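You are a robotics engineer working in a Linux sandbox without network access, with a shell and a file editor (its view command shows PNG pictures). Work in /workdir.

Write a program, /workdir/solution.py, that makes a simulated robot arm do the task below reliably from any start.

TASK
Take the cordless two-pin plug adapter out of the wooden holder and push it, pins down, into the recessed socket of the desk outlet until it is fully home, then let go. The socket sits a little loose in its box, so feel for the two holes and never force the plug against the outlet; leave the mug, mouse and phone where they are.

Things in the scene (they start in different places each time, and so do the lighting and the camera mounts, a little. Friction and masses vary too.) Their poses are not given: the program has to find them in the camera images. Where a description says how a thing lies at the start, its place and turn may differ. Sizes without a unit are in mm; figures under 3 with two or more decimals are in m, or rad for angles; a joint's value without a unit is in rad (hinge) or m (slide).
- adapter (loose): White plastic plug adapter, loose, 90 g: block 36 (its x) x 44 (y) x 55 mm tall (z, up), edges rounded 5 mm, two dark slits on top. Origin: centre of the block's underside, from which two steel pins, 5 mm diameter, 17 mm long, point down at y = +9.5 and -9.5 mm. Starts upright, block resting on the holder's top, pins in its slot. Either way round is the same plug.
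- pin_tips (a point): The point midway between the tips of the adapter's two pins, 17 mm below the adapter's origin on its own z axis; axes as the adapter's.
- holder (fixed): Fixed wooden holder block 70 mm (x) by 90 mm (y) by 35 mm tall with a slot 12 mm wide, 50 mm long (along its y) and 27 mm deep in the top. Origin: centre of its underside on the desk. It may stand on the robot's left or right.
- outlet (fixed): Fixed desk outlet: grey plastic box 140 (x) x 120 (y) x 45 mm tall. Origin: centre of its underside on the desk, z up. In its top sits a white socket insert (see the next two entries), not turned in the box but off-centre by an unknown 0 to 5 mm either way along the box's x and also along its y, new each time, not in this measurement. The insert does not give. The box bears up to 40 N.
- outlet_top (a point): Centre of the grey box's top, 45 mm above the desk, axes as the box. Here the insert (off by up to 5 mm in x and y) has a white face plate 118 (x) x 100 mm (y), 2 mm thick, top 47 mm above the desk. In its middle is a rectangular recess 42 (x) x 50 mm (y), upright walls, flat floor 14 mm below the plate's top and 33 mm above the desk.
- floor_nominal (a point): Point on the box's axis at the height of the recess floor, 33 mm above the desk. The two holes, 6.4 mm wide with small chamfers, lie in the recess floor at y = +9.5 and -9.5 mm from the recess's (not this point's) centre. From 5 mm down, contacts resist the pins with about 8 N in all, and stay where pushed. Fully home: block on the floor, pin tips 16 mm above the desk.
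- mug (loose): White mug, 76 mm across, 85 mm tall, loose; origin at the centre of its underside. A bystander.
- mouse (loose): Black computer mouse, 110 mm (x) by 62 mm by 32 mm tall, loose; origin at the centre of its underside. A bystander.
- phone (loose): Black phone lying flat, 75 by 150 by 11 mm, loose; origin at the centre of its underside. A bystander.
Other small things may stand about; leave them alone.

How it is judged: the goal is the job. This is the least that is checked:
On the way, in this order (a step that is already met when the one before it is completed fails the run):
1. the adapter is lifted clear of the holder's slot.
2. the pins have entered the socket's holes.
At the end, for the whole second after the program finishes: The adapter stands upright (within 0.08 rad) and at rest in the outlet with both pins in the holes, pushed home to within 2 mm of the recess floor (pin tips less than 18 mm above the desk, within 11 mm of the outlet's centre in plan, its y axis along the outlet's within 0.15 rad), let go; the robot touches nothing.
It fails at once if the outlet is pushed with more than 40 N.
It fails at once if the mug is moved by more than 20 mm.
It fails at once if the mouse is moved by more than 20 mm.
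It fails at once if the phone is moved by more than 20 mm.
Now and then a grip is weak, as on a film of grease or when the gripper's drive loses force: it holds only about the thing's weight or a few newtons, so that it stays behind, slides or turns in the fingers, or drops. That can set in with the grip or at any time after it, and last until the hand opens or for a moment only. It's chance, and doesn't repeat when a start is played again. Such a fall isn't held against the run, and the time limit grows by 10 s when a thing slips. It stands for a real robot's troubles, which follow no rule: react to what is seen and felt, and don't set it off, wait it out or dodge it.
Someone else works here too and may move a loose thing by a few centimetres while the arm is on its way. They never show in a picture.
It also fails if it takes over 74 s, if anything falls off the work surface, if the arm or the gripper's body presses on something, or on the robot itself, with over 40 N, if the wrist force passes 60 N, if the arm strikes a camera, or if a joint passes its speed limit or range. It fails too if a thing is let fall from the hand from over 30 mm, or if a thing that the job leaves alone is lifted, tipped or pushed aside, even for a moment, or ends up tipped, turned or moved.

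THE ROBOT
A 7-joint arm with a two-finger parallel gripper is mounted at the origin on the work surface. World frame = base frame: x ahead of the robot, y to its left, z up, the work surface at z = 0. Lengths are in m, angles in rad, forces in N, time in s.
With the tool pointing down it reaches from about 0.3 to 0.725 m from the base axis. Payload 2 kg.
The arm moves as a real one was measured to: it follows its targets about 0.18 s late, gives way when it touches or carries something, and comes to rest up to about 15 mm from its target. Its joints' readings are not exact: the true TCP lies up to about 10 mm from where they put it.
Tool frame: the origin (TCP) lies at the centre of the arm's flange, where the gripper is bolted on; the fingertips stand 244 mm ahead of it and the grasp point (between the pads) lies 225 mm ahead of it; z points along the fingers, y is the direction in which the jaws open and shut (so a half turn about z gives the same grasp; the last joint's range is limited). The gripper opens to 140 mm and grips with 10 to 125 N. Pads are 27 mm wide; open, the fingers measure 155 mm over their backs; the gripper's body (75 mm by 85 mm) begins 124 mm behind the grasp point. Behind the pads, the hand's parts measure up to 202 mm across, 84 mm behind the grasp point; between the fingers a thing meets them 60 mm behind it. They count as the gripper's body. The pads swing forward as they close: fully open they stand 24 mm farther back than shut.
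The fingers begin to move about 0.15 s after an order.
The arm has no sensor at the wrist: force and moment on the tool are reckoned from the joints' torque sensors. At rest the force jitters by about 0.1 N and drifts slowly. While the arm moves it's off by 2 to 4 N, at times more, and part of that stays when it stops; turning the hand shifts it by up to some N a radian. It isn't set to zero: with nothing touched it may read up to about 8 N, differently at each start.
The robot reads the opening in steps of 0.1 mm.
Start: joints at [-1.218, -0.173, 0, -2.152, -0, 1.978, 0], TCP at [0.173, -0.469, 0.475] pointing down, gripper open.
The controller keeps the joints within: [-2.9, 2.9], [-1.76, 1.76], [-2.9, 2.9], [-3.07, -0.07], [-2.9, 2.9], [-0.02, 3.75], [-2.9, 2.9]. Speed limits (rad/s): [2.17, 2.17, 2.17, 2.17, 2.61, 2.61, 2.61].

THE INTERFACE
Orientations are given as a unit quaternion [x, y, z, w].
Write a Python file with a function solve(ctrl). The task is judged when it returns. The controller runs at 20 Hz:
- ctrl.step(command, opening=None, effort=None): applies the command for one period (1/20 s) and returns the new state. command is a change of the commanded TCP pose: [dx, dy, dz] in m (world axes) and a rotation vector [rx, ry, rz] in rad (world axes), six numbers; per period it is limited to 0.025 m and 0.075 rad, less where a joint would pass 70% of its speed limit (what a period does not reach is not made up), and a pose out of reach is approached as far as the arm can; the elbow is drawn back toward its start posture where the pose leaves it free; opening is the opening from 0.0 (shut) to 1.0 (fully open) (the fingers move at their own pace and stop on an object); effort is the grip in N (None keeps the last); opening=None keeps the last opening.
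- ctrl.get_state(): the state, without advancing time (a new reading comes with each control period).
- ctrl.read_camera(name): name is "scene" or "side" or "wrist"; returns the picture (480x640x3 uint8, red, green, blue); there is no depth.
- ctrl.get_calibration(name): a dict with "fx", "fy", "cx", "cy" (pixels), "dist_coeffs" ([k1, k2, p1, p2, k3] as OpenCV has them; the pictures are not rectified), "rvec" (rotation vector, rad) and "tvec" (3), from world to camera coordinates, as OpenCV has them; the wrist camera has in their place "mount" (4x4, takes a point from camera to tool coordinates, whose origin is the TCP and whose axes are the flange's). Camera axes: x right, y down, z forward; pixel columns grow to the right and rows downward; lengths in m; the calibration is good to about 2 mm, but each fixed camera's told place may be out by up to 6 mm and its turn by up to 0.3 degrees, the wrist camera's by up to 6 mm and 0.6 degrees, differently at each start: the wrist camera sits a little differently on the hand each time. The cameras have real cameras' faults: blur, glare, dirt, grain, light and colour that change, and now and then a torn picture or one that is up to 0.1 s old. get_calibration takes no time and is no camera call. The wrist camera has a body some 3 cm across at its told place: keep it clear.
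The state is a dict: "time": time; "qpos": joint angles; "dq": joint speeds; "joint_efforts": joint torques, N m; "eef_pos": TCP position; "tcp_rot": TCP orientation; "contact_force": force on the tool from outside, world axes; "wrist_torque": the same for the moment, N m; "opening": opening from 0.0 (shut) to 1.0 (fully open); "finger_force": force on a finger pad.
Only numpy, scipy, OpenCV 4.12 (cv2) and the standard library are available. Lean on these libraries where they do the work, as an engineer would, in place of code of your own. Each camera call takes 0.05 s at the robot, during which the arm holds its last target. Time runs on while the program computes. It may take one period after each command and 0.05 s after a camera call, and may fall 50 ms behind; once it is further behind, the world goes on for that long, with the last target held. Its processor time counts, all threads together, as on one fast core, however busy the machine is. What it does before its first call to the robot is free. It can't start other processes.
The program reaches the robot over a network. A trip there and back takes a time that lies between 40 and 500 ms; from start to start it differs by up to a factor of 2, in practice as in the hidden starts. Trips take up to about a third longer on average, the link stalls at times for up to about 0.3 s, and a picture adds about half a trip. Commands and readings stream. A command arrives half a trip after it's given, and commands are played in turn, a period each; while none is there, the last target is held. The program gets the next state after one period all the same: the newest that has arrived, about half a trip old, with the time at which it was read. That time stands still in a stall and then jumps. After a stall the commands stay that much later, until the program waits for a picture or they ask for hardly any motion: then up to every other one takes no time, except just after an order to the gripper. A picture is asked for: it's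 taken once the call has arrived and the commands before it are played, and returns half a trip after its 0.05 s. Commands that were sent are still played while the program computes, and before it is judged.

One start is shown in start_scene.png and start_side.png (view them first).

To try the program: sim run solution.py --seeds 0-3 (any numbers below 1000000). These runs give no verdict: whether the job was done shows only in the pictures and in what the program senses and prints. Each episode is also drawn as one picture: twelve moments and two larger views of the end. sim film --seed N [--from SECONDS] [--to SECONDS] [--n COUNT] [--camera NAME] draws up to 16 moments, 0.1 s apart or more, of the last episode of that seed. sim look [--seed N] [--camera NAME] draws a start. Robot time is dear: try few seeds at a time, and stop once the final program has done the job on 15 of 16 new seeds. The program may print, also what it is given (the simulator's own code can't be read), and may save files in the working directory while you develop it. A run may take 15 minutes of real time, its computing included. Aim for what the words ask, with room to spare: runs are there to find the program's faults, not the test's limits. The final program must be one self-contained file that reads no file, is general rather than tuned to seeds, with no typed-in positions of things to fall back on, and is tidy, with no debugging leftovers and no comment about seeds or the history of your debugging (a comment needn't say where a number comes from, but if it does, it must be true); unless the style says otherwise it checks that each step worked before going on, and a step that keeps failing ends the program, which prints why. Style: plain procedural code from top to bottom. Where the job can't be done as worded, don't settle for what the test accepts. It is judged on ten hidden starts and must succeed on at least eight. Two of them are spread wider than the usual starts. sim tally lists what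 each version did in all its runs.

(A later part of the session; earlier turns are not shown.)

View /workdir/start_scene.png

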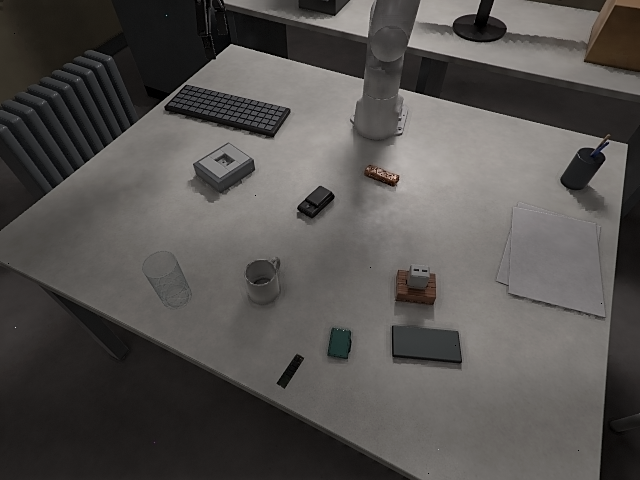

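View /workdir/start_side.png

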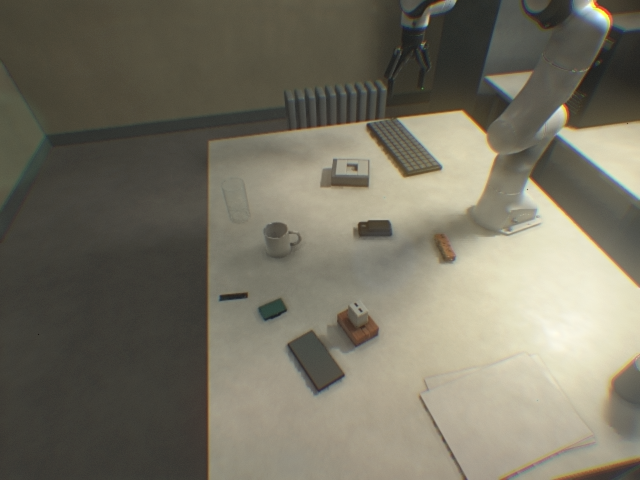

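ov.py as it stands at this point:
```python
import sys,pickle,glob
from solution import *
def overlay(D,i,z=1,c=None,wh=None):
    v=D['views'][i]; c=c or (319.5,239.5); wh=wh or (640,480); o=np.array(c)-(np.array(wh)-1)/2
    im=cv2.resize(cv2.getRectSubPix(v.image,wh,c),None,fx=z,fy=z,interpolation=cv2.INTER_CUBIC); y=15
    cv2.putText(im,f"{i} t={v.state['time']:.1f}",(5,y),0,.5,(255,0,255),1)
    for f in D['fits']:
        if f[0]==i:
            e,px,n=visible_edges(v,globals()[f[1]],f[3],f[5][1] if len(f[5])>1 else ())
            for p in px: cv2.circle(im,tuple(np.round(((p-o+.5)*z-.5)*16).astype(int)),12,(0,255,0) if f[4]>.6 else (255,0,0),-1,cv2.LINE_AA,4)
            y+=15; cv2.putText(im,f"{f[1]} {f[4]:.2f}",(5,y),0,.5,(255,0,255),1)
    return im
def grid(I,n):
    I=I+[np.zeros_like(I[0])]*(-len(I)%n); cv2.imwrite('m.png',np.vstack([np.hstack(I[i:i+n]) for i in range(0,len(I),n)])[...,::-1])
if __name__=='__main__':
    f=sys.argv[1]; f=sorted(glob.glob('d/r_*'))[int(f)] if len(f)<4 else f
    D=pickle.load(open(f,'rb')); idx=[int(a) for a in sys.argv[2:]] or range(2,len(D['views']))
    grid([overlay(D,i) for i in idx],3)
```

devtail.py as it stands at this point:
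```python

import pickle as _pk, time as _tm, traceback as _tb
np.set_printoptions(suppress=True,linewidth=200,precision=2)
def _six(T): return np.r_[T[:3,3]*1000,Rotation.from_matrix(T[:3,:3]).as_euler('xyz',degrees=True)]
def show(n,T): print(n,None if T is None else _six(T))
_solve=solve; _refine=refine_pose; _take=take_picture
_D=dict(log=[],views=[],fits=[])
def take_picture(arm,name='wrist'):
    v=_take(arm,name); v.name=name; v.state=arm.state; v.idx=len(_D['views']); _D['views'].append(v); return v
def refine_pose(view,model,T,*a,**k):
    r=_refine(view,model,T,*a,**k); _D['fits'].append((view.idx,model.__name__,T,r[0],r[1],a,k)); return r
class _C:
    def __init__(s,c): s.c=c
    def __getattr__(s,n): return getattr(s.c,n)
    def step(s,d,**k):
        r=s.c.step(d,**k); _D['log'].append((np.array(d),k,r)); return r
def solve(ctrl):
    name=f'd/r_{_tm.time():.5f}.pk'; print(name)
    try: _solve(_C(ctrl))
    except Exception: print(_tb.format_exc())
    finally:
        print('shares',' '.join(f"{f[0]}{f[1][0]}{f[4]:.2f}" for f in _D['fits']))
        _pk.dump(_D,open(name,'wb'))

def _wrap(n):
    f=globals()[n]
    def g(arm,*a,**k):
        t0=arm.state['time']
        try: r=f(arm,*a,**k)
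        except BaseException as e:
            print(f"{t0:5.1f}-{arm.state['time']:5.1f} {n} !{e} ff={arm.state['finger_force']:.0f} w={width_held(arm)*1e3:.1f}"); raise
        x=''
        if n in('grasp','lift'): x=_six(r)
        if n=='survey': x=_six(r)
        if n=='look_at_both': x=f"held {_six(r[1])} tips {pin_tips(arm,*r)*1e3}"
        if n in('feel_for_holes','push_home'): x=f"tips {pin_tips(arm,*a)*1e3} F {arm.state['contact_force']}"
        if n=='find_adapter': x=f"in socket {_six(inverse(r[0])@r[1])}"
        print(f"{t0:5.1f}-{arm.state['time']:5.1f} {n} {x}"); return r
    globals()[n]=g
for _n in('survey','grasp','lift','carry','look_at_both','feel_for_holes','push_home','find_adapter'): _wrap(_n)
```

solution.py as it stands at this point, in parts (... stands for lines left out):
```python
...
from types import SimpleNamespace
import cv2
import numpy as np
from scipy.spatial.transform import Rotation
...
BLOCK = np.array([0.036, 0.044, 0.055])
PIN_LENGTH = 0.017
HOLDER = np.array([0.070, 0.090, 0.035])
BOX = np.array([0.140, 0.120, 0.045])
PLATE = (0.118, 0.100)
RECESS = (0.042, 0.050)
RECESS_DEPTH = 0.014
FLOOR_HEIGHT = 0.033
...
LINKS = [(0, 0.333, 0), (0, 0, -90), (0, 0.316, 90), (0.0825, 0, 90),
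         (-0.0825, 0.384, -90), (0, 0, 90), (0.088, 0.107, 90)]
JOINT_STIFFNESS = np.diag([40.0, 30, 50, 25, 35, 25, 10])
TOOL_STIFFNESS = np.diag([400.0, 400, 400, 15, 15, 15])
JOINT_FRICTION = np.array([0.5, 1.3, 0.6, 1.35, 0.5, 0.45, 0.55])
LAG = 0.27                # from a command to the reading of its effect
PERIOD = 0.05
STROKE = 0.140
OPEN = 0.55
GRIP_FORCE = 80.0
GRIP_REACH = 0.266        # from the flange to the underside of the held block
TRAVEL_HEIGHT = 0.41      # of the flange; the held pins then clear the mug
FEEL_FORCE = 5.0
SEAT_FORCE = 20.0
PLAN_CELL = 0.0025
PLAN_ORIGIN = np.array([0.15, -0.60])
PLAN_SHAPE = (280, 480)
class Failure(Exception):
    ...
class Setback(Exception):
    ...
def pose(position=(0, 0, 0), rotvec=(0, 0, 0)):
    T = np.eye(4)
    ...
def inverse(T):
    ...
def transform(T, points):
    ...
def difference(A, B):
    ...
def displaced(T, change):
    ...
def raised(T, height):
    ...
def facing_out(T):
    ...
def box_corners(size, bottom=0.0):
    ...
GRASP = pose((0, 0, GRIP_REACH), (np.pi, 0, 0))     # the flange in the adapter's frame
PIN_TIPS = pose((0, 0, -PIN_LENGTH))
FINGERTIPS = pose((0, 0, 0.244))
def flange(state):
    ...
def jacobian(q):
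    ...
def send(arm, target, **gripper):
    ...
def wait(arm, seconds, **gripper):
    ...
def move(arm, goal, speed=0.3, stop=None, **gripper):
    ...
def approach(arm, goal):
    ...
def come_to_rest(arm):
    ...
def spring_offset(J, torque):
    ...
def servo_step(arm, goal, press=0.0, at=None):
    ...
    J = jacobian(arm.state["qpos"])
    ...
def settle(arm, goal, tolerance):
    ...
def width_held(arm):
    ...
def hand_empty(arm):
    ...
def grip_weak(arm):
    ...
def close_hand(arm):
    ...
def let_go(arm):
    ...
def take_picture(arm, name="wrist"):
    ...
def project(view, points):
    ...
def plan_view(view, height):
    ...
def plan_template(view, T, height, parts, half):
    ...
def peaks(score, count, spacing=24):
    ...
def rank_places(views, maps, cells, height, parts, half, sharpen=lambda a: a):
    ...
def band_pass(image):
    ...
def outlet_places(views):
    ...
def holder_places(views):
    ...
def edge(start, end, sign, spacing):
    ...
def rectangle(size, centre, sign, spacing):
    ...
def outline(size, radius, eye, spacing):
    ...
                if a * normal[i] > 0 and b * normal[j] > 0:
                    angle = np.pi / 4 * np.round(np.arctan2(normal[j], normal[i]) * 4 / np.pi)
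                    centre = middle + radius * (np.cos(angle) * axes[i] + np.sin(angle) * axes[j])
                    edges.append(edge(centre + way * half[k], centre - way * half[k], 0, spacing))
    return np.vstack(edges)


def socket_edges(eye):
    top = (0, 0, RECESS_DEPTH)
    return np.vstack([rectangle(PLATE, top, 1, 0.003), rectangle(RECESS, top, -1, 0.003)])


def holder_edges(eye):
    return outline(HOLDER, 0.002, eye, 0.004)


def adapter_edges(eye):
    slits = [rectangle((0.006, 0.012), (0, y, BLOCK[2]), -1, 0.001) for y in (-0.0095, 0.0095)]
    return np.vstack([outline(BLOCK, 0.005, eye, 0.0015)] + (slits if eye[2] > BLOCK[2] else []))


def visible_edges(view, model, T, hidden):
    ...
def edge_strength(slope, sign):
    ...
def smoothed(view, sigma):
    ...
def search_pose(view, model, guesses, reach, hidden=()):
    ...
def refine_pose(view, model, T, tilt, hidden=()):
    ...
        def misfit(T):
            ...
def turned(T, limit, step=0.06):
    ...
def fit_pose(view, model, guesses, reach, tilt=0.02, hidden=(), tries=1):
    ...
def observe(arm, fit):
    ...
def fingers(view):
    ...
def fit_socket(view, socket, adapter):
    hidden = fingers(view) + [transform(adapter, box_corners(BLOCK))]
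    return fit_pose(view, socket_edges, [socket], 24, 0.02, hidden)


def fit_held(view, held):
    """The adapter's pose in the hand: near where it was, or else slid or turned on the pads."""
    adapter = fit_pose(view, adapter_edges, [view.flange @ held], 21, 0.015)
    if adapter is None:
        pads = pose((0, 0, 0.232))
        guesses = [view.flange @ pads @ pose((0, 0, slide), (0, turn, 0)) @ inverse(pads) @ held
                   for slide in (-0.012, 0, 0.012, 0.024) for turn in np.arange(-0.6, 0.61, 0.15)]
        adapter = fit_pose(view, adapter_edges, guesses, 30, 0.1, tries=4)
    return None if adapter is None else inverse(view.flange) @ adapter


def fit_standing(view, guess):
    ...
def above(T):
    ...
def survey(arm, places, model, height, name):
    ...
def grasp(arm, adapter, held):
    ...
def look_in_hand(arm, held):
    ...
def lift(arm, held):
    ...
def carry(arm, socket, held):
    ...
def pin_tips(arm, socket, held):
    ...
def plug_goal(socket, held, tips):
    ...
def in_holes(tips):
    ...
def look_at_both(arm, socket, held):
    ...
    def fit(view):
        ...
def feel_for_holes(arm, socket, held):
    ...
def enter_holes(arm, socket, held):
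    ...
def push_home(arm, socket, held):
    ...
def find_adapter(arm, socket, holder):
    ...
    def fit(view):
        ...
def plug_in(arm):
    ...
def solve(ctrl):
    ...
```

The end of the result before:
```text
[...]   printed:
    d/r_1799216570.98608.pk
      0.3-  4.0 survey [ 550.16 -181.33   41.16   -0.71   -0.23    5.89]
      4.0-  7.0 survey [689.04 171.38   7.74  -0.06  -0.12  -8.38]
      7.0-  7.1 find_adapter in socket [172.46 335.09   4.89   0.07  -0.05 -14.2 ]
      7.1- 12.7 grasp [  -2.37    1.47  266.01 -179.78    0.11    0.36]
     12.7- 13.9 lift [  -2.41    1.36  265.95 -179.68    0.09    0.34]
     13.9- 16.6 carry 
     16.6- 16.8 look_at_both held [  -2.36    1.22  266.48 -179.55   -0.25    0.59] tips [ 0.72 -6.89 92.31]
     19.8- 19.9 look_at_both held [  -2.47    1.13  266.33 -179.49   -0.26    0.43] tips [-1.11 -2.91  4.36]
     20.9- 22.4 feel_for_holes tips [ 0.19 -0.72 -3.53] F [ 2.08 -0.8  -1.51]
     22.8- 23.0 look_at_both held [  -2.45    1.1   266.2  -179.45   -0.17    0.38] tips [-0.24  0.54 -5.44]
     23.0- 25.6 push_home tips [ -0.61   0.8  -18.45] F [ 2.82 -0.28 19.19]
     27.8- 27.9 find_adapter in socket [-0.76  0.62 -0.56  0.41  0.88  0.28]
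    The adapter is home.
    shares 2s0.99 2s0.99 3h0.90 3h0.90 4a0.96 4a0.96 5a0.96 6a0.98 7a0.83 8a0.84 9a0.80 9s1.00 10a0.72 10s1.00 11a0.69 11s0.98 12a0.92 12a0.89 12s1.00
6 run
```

```bash
cd /workdir; sed -i "s/{_tm.time():.5f}/{_tm.time():.0f}_{abs(ctrl.get_state()['contact_force'][0])*1000:.0f}/" devtail.py; cat > tr.py <<'E'
from ov import *
np.set_printoptions(suppress=True,linewidth=200,precision=2)
def six(T): return np.r_[T[:3,3]*1000,Rotation.from_matrix(T[:3,:3]).as_euler('xyz',degrees=True)]
D=pickle.load(open(sys.argv[1],'rb')); t0,t1=map(float,sys.argv[2:4])
S=[f for f in D['fits'] if f[1]=='socket_edges']; 
for f in S: print(f[0],round(D['views'][f[0]].state['time'],2),six(f[3]))
a=[f for f in D['fits'] if f[0]==S[-2][0] and f[1]=='adapter_edges'][-1]; held=inverse(D['views'][a[0]].flange)@a[3]
for d,k,s in D['log'][::int(sys.argv[4])]:
    if t0<s['time']<t1: print(round(s['time'],2),six(inverse(S[-2][3])@flange(s)@held@PIN_TIPS),d[:3]*1e3,s['contact_force'],s['qpos'][[0,2,4]]*1e3)
E
python3 tr.py d/r_1799216519.52325.pk 18 25.5 2;  python3 tr.py d/r_1799216519.52251.pk 21 29 3
```

```text
2 5.49 [540.81 240.43  38.42  -0.85  -0.87  12.17]
2 5.49 [540.81 240.43  38.42  -0.83  -0.87  12.18]
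9 18.05 [540.69 240.07  38.06  -0.48  -0.47  12.09]
10 22.19 [538.91 243.5   38.03  -0.95  -0.86  12.34]
11 25.68 [538.51 244.17  38.2   -0.71  -0.81  12.38]
12 31.13 [539.23 242.41  38.08  -0.93  -0.78  12.24]
18.1 [ 2.96 -1.38 92.34  0.59  0.99  0.47] [ 0.03 -0.01 -0.37] [ 2.38  0.6  -2.36] [273.49 156.79 -25.68]
18.2 [ 2.96 -1.21 92.33  0.58  0.98  0.49] [ 0.15 -0.06 -1.72] [ 2.03  0.58 -2.14] [276.03 154.62 -25.67]
18.3 [ 2.99 -1.21 92.29  0.55  0.97  0.5 ] [ 0.25 -0.1  -2.83] [ 1.71  0.51 -2.26] [278.65 152.09 -25.68]
18.4 [ 3.06 -1.44 91.67  0.52  0.94  0.49] [ 0.33 -0.13 -3.71] [ 3.21  1.78 -2.36] [282.42 148.02 -25.69]
18.5 [ 2.66 -2.   89.38  0.49  0.91  0.45] [ 0.39 -0.15 -4.36] [ 3.09  2.25 -1.49] [286.45 143.19 -25.65]
18.61 [ 1.57 -2.79 84.64  0.45  0.92  0.4 ] [ 0.42 -0.16 -4.77] [ 2.71  1.04 -2.25] [290.79 137.72 -25.69]
18.71 [ 0.66 -3.34 78.07  0.44  0.99  0.36] [ 0.44 -0.17 -4.95] [ 2.5   1.51 -0.15] [294.53 132.89 -25.66]
18.8 [ 0.17 -3.68 70.29  0.44  1.1   0.32] [ 0.43 -0.17 -4.89] [ 2.83  2.23 -1.87] [297.88 128.49 -25.69]
18.89 [-0.15 -3.93 61.21  0.46  1.25  0.27] [ 0.41 -0.16 -4.6 ] [ 1.85 -0.17 -2.18] [301.06 124.15 -25.68]
19.01 [-0.42 -4.21 48.9   0.49  1.47  0.19] [ 0.36 -0.14 -4.07] [ 1.51  1.74 -1.33] [304.89 118.77 -25.68]
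19.1 [-0.56 -4.43 39.43  0.51  1.63  0.14] [ 0.29 -0.11 -3.31] [ 3.34  2.16 -2.88] [307.74 114.71 -25.67]
19.2 [-0.67 -4.61 29.97  0.53  1.79  0.09] [ 0.2  -0.08 -2.31] [ 2.01  0.44 -1.63] [310.76 110.54 -25.69]
19.31 [-0.72 -4.79 21.25  0.54  1.93  0.04] [ 0.1  -0.04 -1.08] [ 2.13  1.13 -2.  ] [313.95 106.31 -25.69]
19.4 [-0.71 -4.96 15.46  0.53  2.03  0.  ] [0. 0. 0.] [ 3.09  1.46 -2.04] [316.55 102.96 -25.68]
19.51 [-0.63 -5.16 10.95  0.51  2.1  -0.03] [0. 0. 0.] [ 3.    1.54 -2.11] [319.65  99.27 -25.69]
19.6 [-0.46 -5.3   9.32  0.48  2.11 -0.03] [0. 0. 0.] [ 1.63  2.27 -3.23] [322.3   96.39 -25.68]
19.7 [-0.25 -5.44  9.13  0.45  2.08 -0.03] [-5.54 -1.56 -1.98] [ 1.42  2.13 -1.86] [325.17  93.46 -25.69]
19.8 [-0.08 -5.51  9.13  0.41  2.05 -0.02] [-0.17  0.    0.05] [ 1.35  1.29 -2.04] [327.97  90.73 -25.69]
19.89 [ 0.51 -5.26  8.24  0.43  1.88 -0.01] [-0.07 -0.63 -0.62] [ 2.35  1.29 -1.86] [329.96  88.99 -25.69]
20.0 [ 0.13 -4.91  5.99  0.44  1.74  0.04] [7.03 2.57 2.25] [ 2.02  1.46 -1.41] [332.01  87.5  -25.7 ]
20.09 [-0.58 -5.14  4.51  0.42  1.73  0.04] [-0.26  0.64  0.27] [ 1.9   2.18 -1.64] [333.76  85.63 -25.69]
20.2 [-0.75 -5.92  4.29  0.37  1.75 -0.01] [-1.02 -0.13  0.52] [ 2.13  1.55 -1.39] [335.74  82.69 -25.68]
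20.3 [-0.62 -6.23  4.29  0.35  1.74 -0.03] [-0.06 -0.18  0.23] [ 1.47  1.72 -1.64] [336.86  81.14 -25.68]
20.31 [-0.59 -6.22  4.29  0.35  1.74 -0.03] [-0.1  -0.11  0.09] [ 1.43  1.59 -1.67] [336.95  81.07 -25.67]
20.31 [-0.59 -6.22  4.29  0.35  1.74 -0.03] [-0.11 -0.01  0.07] [ 1.43  1.59 -1.67] [336.95  81.07 -25.67]
20.6 [ 0.68 -4.55  4.08  0.38  1.46  0.11] [ 0.21 -0.76  0.01] [ 2.36  1.77 -1.68] [341.4   79.06 -25.69]
20.7 [ 0.74 -4.51  3.98  0.38  1.44  0.11] [-0.07 -0.06  0.07] [ 2.35  2.91 -1.26] [341.96  78.51 -25.52]
20.8 [ 0.96 -4.53  3.9   0.41  1.41  0.05] [-0.52 -0.05  0.61] [ 1.7   2.45 -1.9 ] [342.78  77.27 -24.55]
20.9 [ 1.15 -4.49  3.83  0.45  1.38 -0.01] [-0.05 -0.25  0.13] [ 1.91  2.42 -1.19] [344.02  75.68 -23.41]
21.0 [ 1.31 -4.69  3.76  0.46  1.35 -0.07] [-0.22  0.15  0.06] [ 2.37  2.03 -1.28] [345.46  73.7  -22.61]
21.09 [ 1.25 -4.82  3.8   0.48  1.35 -0.13] [ 0.11  0.22 -0.36] [ 2.42  1.8  -0.97] [346.65  71.99 -21.46]
21.2 [ 1.07 -4.73  3.99  0.5   1.35 -0.18] [0.01 0.03 0.03] [ 2.55  1.8  -1.34] [348.34  70.19 -20.26]
21.3 [ 0.84 -4.33  4.25  0.52  1.34 -0.18] [1.05 0.   0.34] [ 2.74  2.31 -1.25] [350.22  68.8  -19.3 ]
21.4 [ 0.55 -3.92  4.48  0.53  1.33 -0.17] [3.36 1.4  1.35] [ 2.95  2.15 -2.02] [352.21  67.44 -18.6 ]
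21.51 [ 0.26 -3.47  4.76  0.54  1.33 -0.15] [-0.89  1.24 -0.02] [ 3.25  0.74 -1.68] [354.29  66.05 -17.82]
21.6 [ 0.12 -3.28  5.    0.56  1.32 -0.17] [0. 0. 0.] [ 3.03  1.81 -1.89] [355.74  64.75 -16.98]
21.69 [ 0.23 -3.6   5.11  0.56  1.31 -0.23] [0. 0. 0.] [ 3.21  1.88 -1.74] [356.69  63.14 -16.41]
21.79 [ 0.36 -4.26  5.09  0.56  1.31 -0.28] [0. 0. 0.] [ 3.37  1.57 -1.  ] [357.39  61.25 -15.86]
22.31 [ 0.39 -4.72  4.97  0.41  1.29 -0.25] [-13.07   4.73   0.32] [ 2.58  0.96 -1.96] [367.82  51.   -15.86]
22.41 [ 0.41 -4.78  4.99  0.4   1.28 -0.25] [-0.29  0.33  0.11] [ 2.65  0.99 -1.73] [368.16  50.58 -15.85]
22.51 [ 1.54 -2.65  4.72  0.44  0.9  -0.2 ] [-1.03 -0.53  0.57] [ 2.46  0.47 -1.09] [373.94  48.1  -15.85]
22.62 [ 0.97  2.28  4.23  0.5   0.49 -0.05] [ 5.04  0.6  -5.62] [ 2.95  0.95 -2.11] [383.86  46.56 -15.86]
22.72 [-0.74  5.38  4.58  0.48  0.45  0.03] [ 0.85 -0.66 -0.75] [ 2.5   1.85 -1.7 ] [390.94  45.35 -15.87]
22.82 [-0.78  6.14  4.79  0.48  0.43  0.1 ] [-0.63 -1.34  0.25] [ 3.47  3.06 -0.84] [392.62  44.99 -15.9 ]
22.93 [ 0.29  4.62  4.88  0.47  0.31 -0.04] [ 0.2  -0.44 -0.15] [ 2.45  1.03 -1.66] [392.81  42.14 -15.88]
23.02 [ 0.9   2.13  4.68  0.43  0.16 -0.26] [11.59  5.43 -3.59] [ 2.21  1.07 -1.41] [393.18  37.81 -15.88]
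23.12 [ 0.15  0.09  4.37  0.38  0.17 -0.41] [-0.24  0.57 -0.07] [ 2.04  1.56 -0.98] [393.67  34.52 -15.9 ]
23.23 [ 0.01  0.18  4.34  0.36  0.17 -0.39] [-3.08 -2.   -1.08] [ 2.68  1.91 -1.39] [395.16  33.33 -15.9 ]
23.32 [-0.2   1.2   4.35  0.36  0.17 -0.29] [0. 0. 0.] [ 2.49  1.24 -1.2 ] [397.32  32.97 -15.91]
23.42 [-0.41  2.27  4.39  0.34  0.16 -0.17] [0. 0. 0.] [ 2.32  1.14 -1.89] [399.7   32.58 -16.17]
23.52 [-0.51  2.69  4.38  0.34  0.16 -0.13] [-2.57 -0.08  1.35] [ 2.61  1.68 -2.02] [400.39  32.6  -16.17]
23.62 [-0.5   2.65  4.38  0.34  0.16 -0.13] [-1.02 -0.6  -1.02] [ 2.65  1.47 -1.87] [400.41  32.52 -16.15]
23.71 [-0.42  2.21  4.36  0.28  0.15 -0.11] [ 0.82  0.23 -1.23] [ 3.09  1.35 -2.31] [401.64  31.04 -17.09]
23.82 [-0.2   1.36  4.17  0.16  0.1  -0.09] [1.66 1.08 0.13] [ 1.52  1.23 -2.4 ] [403.69  28.6  -19.27]
23.92 [-0.21  0.66  3.55  0.07  0.05 -0.07] [ 0.2  -0.48 -0.33] [ 1.65  0.83 -1.16] [405.09  26.88 -21.06]
24.02 [-0.28  0.34  3.22  0.04  0.05 -0.06] [-2.17 -1.56 -2.02] [ 2.    0.74 -2.05] [405.89  25.82 -21.51]
24.12 [-0.36  0.44  3.13  0.03  0.06 -0.05] [ 0.2  -0.44 -0.44] [ 2.62  1.84 -1.98] [406.2   25.71 -21.5 ]
24.23 [-0.21  0.45  2.85  0.02  0.04 -0.04] [ 0.04 -0.01 -0.6 ] [ 3.01  2.06 -2.65] [407.53  24.45 -21.56]
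24.32 [ 0.16  0.24  2.37 -0.    0.01 -0.05] [-2.5  -0.84 -1.23] [ 1.79  1.48 -2.22] [408.46  23.24 -21.84]
24.42 [ 0.3  -0.2   1.57 -0.03  0.01 -0.07] [-2.3  -1.05  2.13] [ 1.92  1.36 -2.31] [408.85  22.24 -22.2 ]
24.52 [-0.28 -0.48  0.52 -0.06  0.11 -0.07] [-0.25  0.04 -0.09] [ 2.57  1.04 -1.28] [409.36  21.56 -22.32]
24.62 [-1.25 -0.48 -0.45 -0.11  0.17 -0.04] [ 0.51 -1.05 -0.25] [1.52 0.23 1.1 ] [410.53  20.94 -22.79]
24.72 [-0.57 -0.16 -0.36 -0.11  0.06 -0.01] [-1.96 -0.92 -2.07] [ 2.36  1.84 -1.12] [411.55  20.43 -23.37]
24.82 [-0.37 -0.19 -0.78 -0.11  0.04 -0.02] [-1.35  0.35 -0.32] [ 2.56  2.17 -2.03] [411.59  20.26 -23.36]
24.92 [-0.08 -0.26 -1.51 -0.1   0.02 -0.03] [1.53 0.55 1.04] [ 2.28  2.65 -0.95] [411.59  20.01 -23.35]
25.02 [-0.04 -0.48 -2.47 -0.11  0.05 -0.05] [-1.98 -1.37  0.86] [ 1.68  3.01 -1.32] [411.6   19.6  -23.37]
25.12 [-0.11 -0.39 -3.41 -0.12  0.07 -0.04] [-0.22  0.22 -0.74] [ 2.3   2.6  -1.82] [411.8   19.52 -23.36]
25.22 [-0.47 -0.23 -4.13 -0.12  0.07 -0.01] [0. 0. 0.] [ 2.1   1.72 -1.77] [412.51  19.2  -23.38]
25.32 [-0.31 -0.22 -4.53 -0.11  0.03 -0.02] [0. 0. 0.] [ 2.44  2.42 -1.12] [412.71  18.94 -23.37]
25.38 [-0.52 -0.26 -5.   -0.12  0.07 -0.02] [0. 0. 0.] [ 1.95  2.16 -2.17] [412.73  18.92 -23.37]
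2 3.35 [ 509.91 -337.88   41.77   -0.99   -0.61   -9.1 ]
2 3.35 [ 509.91 -337.89   41.77   -1.     -0.61   -9.1 ]
9 18.48 [ 509.95 -337.13   41.76   -0.65   -0.53   -9.16]
10 21.52 [ 510.45 -334.36   41.32   -0.66   -0.68   -8.94]
11 29.02 [ 510.45 -333.91   41.28   -0.66   -0.66   -8.93]
12 33.96 [ 510.02 -335.68   41.18   -1.17   -0.9    -9.09]
21.07 [-2.42 -3.62  4.83  0.07  1.83 -0.29] [-0.53  0.07  0.79] [-2.93 -1.37 -0.14] [-500.59  -76.63   22.95]
21.23 [-1.92 -3.64  4.78  0.1   1.73 -0.27] [0. 0. 0.] [-2.38 -1.49 -0.14] [-505.09  -72.22   22.93]
21.38 [-1.96 -3.76  4.8   0.13  1.71 -0.29] [0. 0. 0.] [-2.42 -2.06  1.31] [-506.99  -70.67   22.93]
21.68 [-1.47 -3.08  4.74  0.18  1.66 -0.24] [0.01 0.24 0.23] [-2.93 -2.56  1.26] [-509.82  -66.85   22.94]
21.82 [ 1.24 -2.    3.89  0.02  0.96 -0.1 ] [ 6.32 -3.99  2.31] [-1.97 -0.58  0.32] [-514.22  -59.6    23.1 ]
21.98 [ 0.91 -1.02  4.2   0.    0.75 -0.04] [-6.24  4.52 -2.38] [-2.29 -0.7   0.01] [-516.56  -56.32   23.12]
22.12 [ 0.8  -1.92  4.84  0.01  0.68 -0.08] [ 0.16  0.41 -0.42] [-2.67 -1.84  1.01] [-519.83  -54.64   23.13]
22.27 [ 0.86 -1.37  4.25 -0.    0.5  -0.05] [ 8.87 -6.53 -1.7 ] [-2.27 -1.88  0.62] [-522.76  -51.11   23.11]
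22.43 [ 0.53 -0.2   4.27  0.01  0.47  0.03] [ 0.53 -0.47 -0.8 ] [-1.47 -0.86  0.65] [-522.79  -49.68   23.11]
22.57 [ 0.29 -0.74  4.24  0.03  0.46 -0.04] [ 1.03  1.11 -0.64] [-1.83 -0.16  1.  ] [-524.88  -48.66   23.12]
22.73 [-0.26 -1.07  4.24  0.06  0.45 -0.1 ] [ 9.79 -6.18 -1.92] [-3.22 -0.64  0.23] [-527.72  -46.85   23.13]
22.88 [-0.19  0.27  4.38  0.09  0.45 -0.  ] [0. 0. 0.] [-3.25  0.04  0.8 ] [-527.73  -44.96   23.12]
23.02 [0.1  0.94 4.38 0.12 0.44 0.05] [0. 0. 0.] [-1.83 -0.39  1.28] [-528.66  -43.03   23.13]
23.18 [0.04 0.81 4.36 0.15 0.42 0.02] [ 0.87 -0.81 -1.72] [-1.67 -1.14  1.1 ] [-531.26  -40.86   23.1 ]
23.32 [-0.09  0.45  4.36  0.16  0.42 -0.01] [-0.81 -0.24 -0.54] [-2.69 -0.26  0.95] [-531.96  -40.78   23.13]
23.48 [ 0.32  0.35  4.12  0.12  0.34 -0.01] [ 2.88 -1.91  0.44] [-2.61 -1.22 -0.32] [-532.13  -40.5    23.12]
23.62 [ 0.15  0.48  3.6   0.14  0.35 -0.01] [-2.91  2.42 -1.86] [-2.72 -1.89  0.12] [-532.96  -39.64   23.13]
23.77 [-0.27  0.35  2.83  0.17  0.41 -0.04] [-0.82  0.26 -0.67] [-1.43 -0.64 -1.09] [-533.98  -39.13   23.12]
23.93 [ 0.01  0.43  1.46  0.16  0.38 -0.03] [ 5.3  -4.23  2.09] [-1.59 -1.2  -0.07] [-534.22  -38.56   23.13]
24.07 [-0.68  1.22 -0.01  0.2   0.43  0.  ] [ 0.55 -0.17 -1.06] [-1.59 -0.8  -0.33] [-534.88  -37.26   23.14]
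24.23 [-1.07  0.81 -0.5   0.22  0.46 -0.05] [ 0.11  0.02 -0.5 ] [-3.25  0.17  1.84] [-536.34  -36.71   23.12]
24.38 [-0.28  0.47 -0.57  0.19  0.35 -0.06] [ 0.82 -0.56 -0.3 ] [-4.16  0.9   2.32] [-537.22  -35.86   23.12]
24.52 [ 0.03  0.61 -0.59  0.18  0.32 -0.04] [ 0.31 -0.13 -0.46] [-4.05 -0.56  2.15] [-537.53  -35.18   23.11]
24.68 [ 0.16  0.43 -0.73  0.18  0.29 -0.05] [-0.83 -0.01 -0.52] [-3.65  0.12  2.08] [-538.51  -34.45   23.12]
24.82 [ 0.2   0.48 -0.85  0.19  0.28 -0.05] [ 0.03 -0.39 -0.15] [-3.96 -0.16  3.31] [-539.15  -33.77   23.11]
24.98 [ 0.21  0.46 -0.9   0.19  0.27 -0.06] [ 0.19  0.25 -0.28] [-3.46 -0.06  3.23] [-539.6   -33.37   23.11]
25.12 [ 0.19  0.48 -0.92  0.2   0.27 -0.05] [-0.43  0.36 -0.44] [-3.    0.13  3.63] [-540.16  -32.82   23.01]
25.27 [ 0.19  0.45 -0.97  0.18  0.28 -0.01] [ 0.09  0.04 -0.  ] [-2.86  0.68  4.19] [-540.47  -32.27   22.22]
25.42 [ 0.07  0.54 -1.48  0.16  0.34  0.05] [ 0.05  0.16 -0.  ] [-2.76 -0.03  9.16] [-540.77  -31.59   21.21]
25.57 [ 0.13  0.61 -1.49  0.12  0.36  0.13] [-0.36  0.12  0.27] [-2.45 -1.09  9.59] [-540.79  -30.93   19.84]
25.72 [ 0.16  0.61 -1.47  0.08  0.37  0.16] [-1.35  0.68  0.46] [-2.81 -0.72  9.45] [-540.85  -30.5    18.87]
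25.88 [ 0.11  0.58 -1.49  0.11  0.36  0.12] [-0.44  0.09  0.38] [-2.83 -0.74  9.46] [-542.53  -29.04   18.86]
25.96 [ 0.09  0.57 -1.51  0.11  0.36  0.09] [-0.37 -0.88 -0.54] [-3.22 -0.39  9.65] [-542.88  -28.73   18.84]
26.18 [ 0.04  0.52 -1.52  0.12  0.36  0.05] [ 0.16 -0.02 -0.22] [-2.23  0.16  9.47] [-543.41  -28.33   18.8 ]
26.32 [-0.02  0.44 -1.53  0.15  0.35  0.02] [ 0.27 -0.52 -0.31] [-1.88  1.03  9.38] [-546.19  -25.95   18.81]
26.48 [-0.03  0.42 -1.54  0.16  0.35  0.01] [ 0.94 -1.73 -1.67] [-1.78  0.99  9.49] [-546.53  -25.67   18.81]
26.62 [-0.1   0.31 -1.56  0.17  0.34 -0.01] [0.56 0.37 0.01] [-1.94  1.41  9.21] [-547.95  -24.56   18.8 ]
26.77 [-0.12  0.28 -1.58  0.21  0.33 -0.03] [ 0.23 -0.16  0.  ] [-1.07  1.04  9.64] [-550.42  -22.37   18.8 ]
26.93 [-0.06  0.28 -1.62  0.21  0.33 -0.03] [ 0.46  0.23 -0.  ] [-1.66  1.2   9.97] [-550.43  -22.32   18.8 ]
27.07 [ 0.06  0.26 -1.62  0.2   0.33 -0.01] [ 0.39  0.46 -0.01] [-2.23  1.17 10.56] [-550.42  -22.18   18.5 ]
27.23 [ 0.12  0.31 -1.63  0.14  0.38  0.03] [ 0.11  0.25 -0.01] [-2.46  0.93 10.62] [-550.41  -21.39   16.58]
27.38 [ 0.19  0.38 -1.6   0.09  0.44  0.05] [-5.37  3.42  0.38] [-2.63  0.62 10.71] [-550.41  -20.53   14.61]
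27.52 [ 0.2   0.43 -1.59  0.09  0.44  0.01] [-0.33  0.22  0.08] [-3.05  0.94 11.11] [-550.41  -20.44   14.61]
27.68 [ 0.17  0.4  -1.58  0.04  0.47 -0.02] [-1.55 -1.79 -0.02] [-3.16  1.27 11.29] [-550.39  -20.01   13.22]
27.82 [ 0.13  0.44 -1.6   0.    0.49  0.01] [-0.45 -0.18  0.  ] [-3.41  0.89 11.08] [-550.5   -19.41   11.95]
27.98 [ 0.04  0.4  -1.59  0.04  0.46 -0.02] [-0.6  -0.86 -0.1 ] [-2.62  0.71 11.37] [-553.9   -16.42   11.96]
28.12 [-0.08  0.32 -1.6   0.04  0.41 -0.04] [-0.16 -0.42  0.  ] [-1.67  1.18 11.17] [-555.57  -15.07   11.94]
28.27 [-0.18  0.29 -1.6   0.03  0.37 -0.05] [ 1.47 -1.04 -1.65] [-1.02  1.   10.06] [-555.71  -15.06   11.96]
28.43 [-0.27  0.14 -1.59  0.03  0.37 -0.07] [ 0.38 -0.18  0.  ] [-0.86  1.42 10.04] [-556.03  -15.01   11.97]
28.57 [-0.64 -0.2  -2.16  0.04  0.42 -0.1 ] [ 0.88  0.5  -0.01] [ 0.13 -1.27  3.12] [-556.7   -14.99   11.72]
28.73 [-0.35 -1.57 -7.8   0.08  0.56 -0.18] [0. 0. 0.] [-2.44 -0.02  8.12] [-559.01  -14.46   11.48]
28.88 [-0.19 -1.46 -7.97  0.1   0.58 -0.16] [0. 0. 0.] [-2.71 -0.47  6.51] [-559.08  -14.15   11.47]
```

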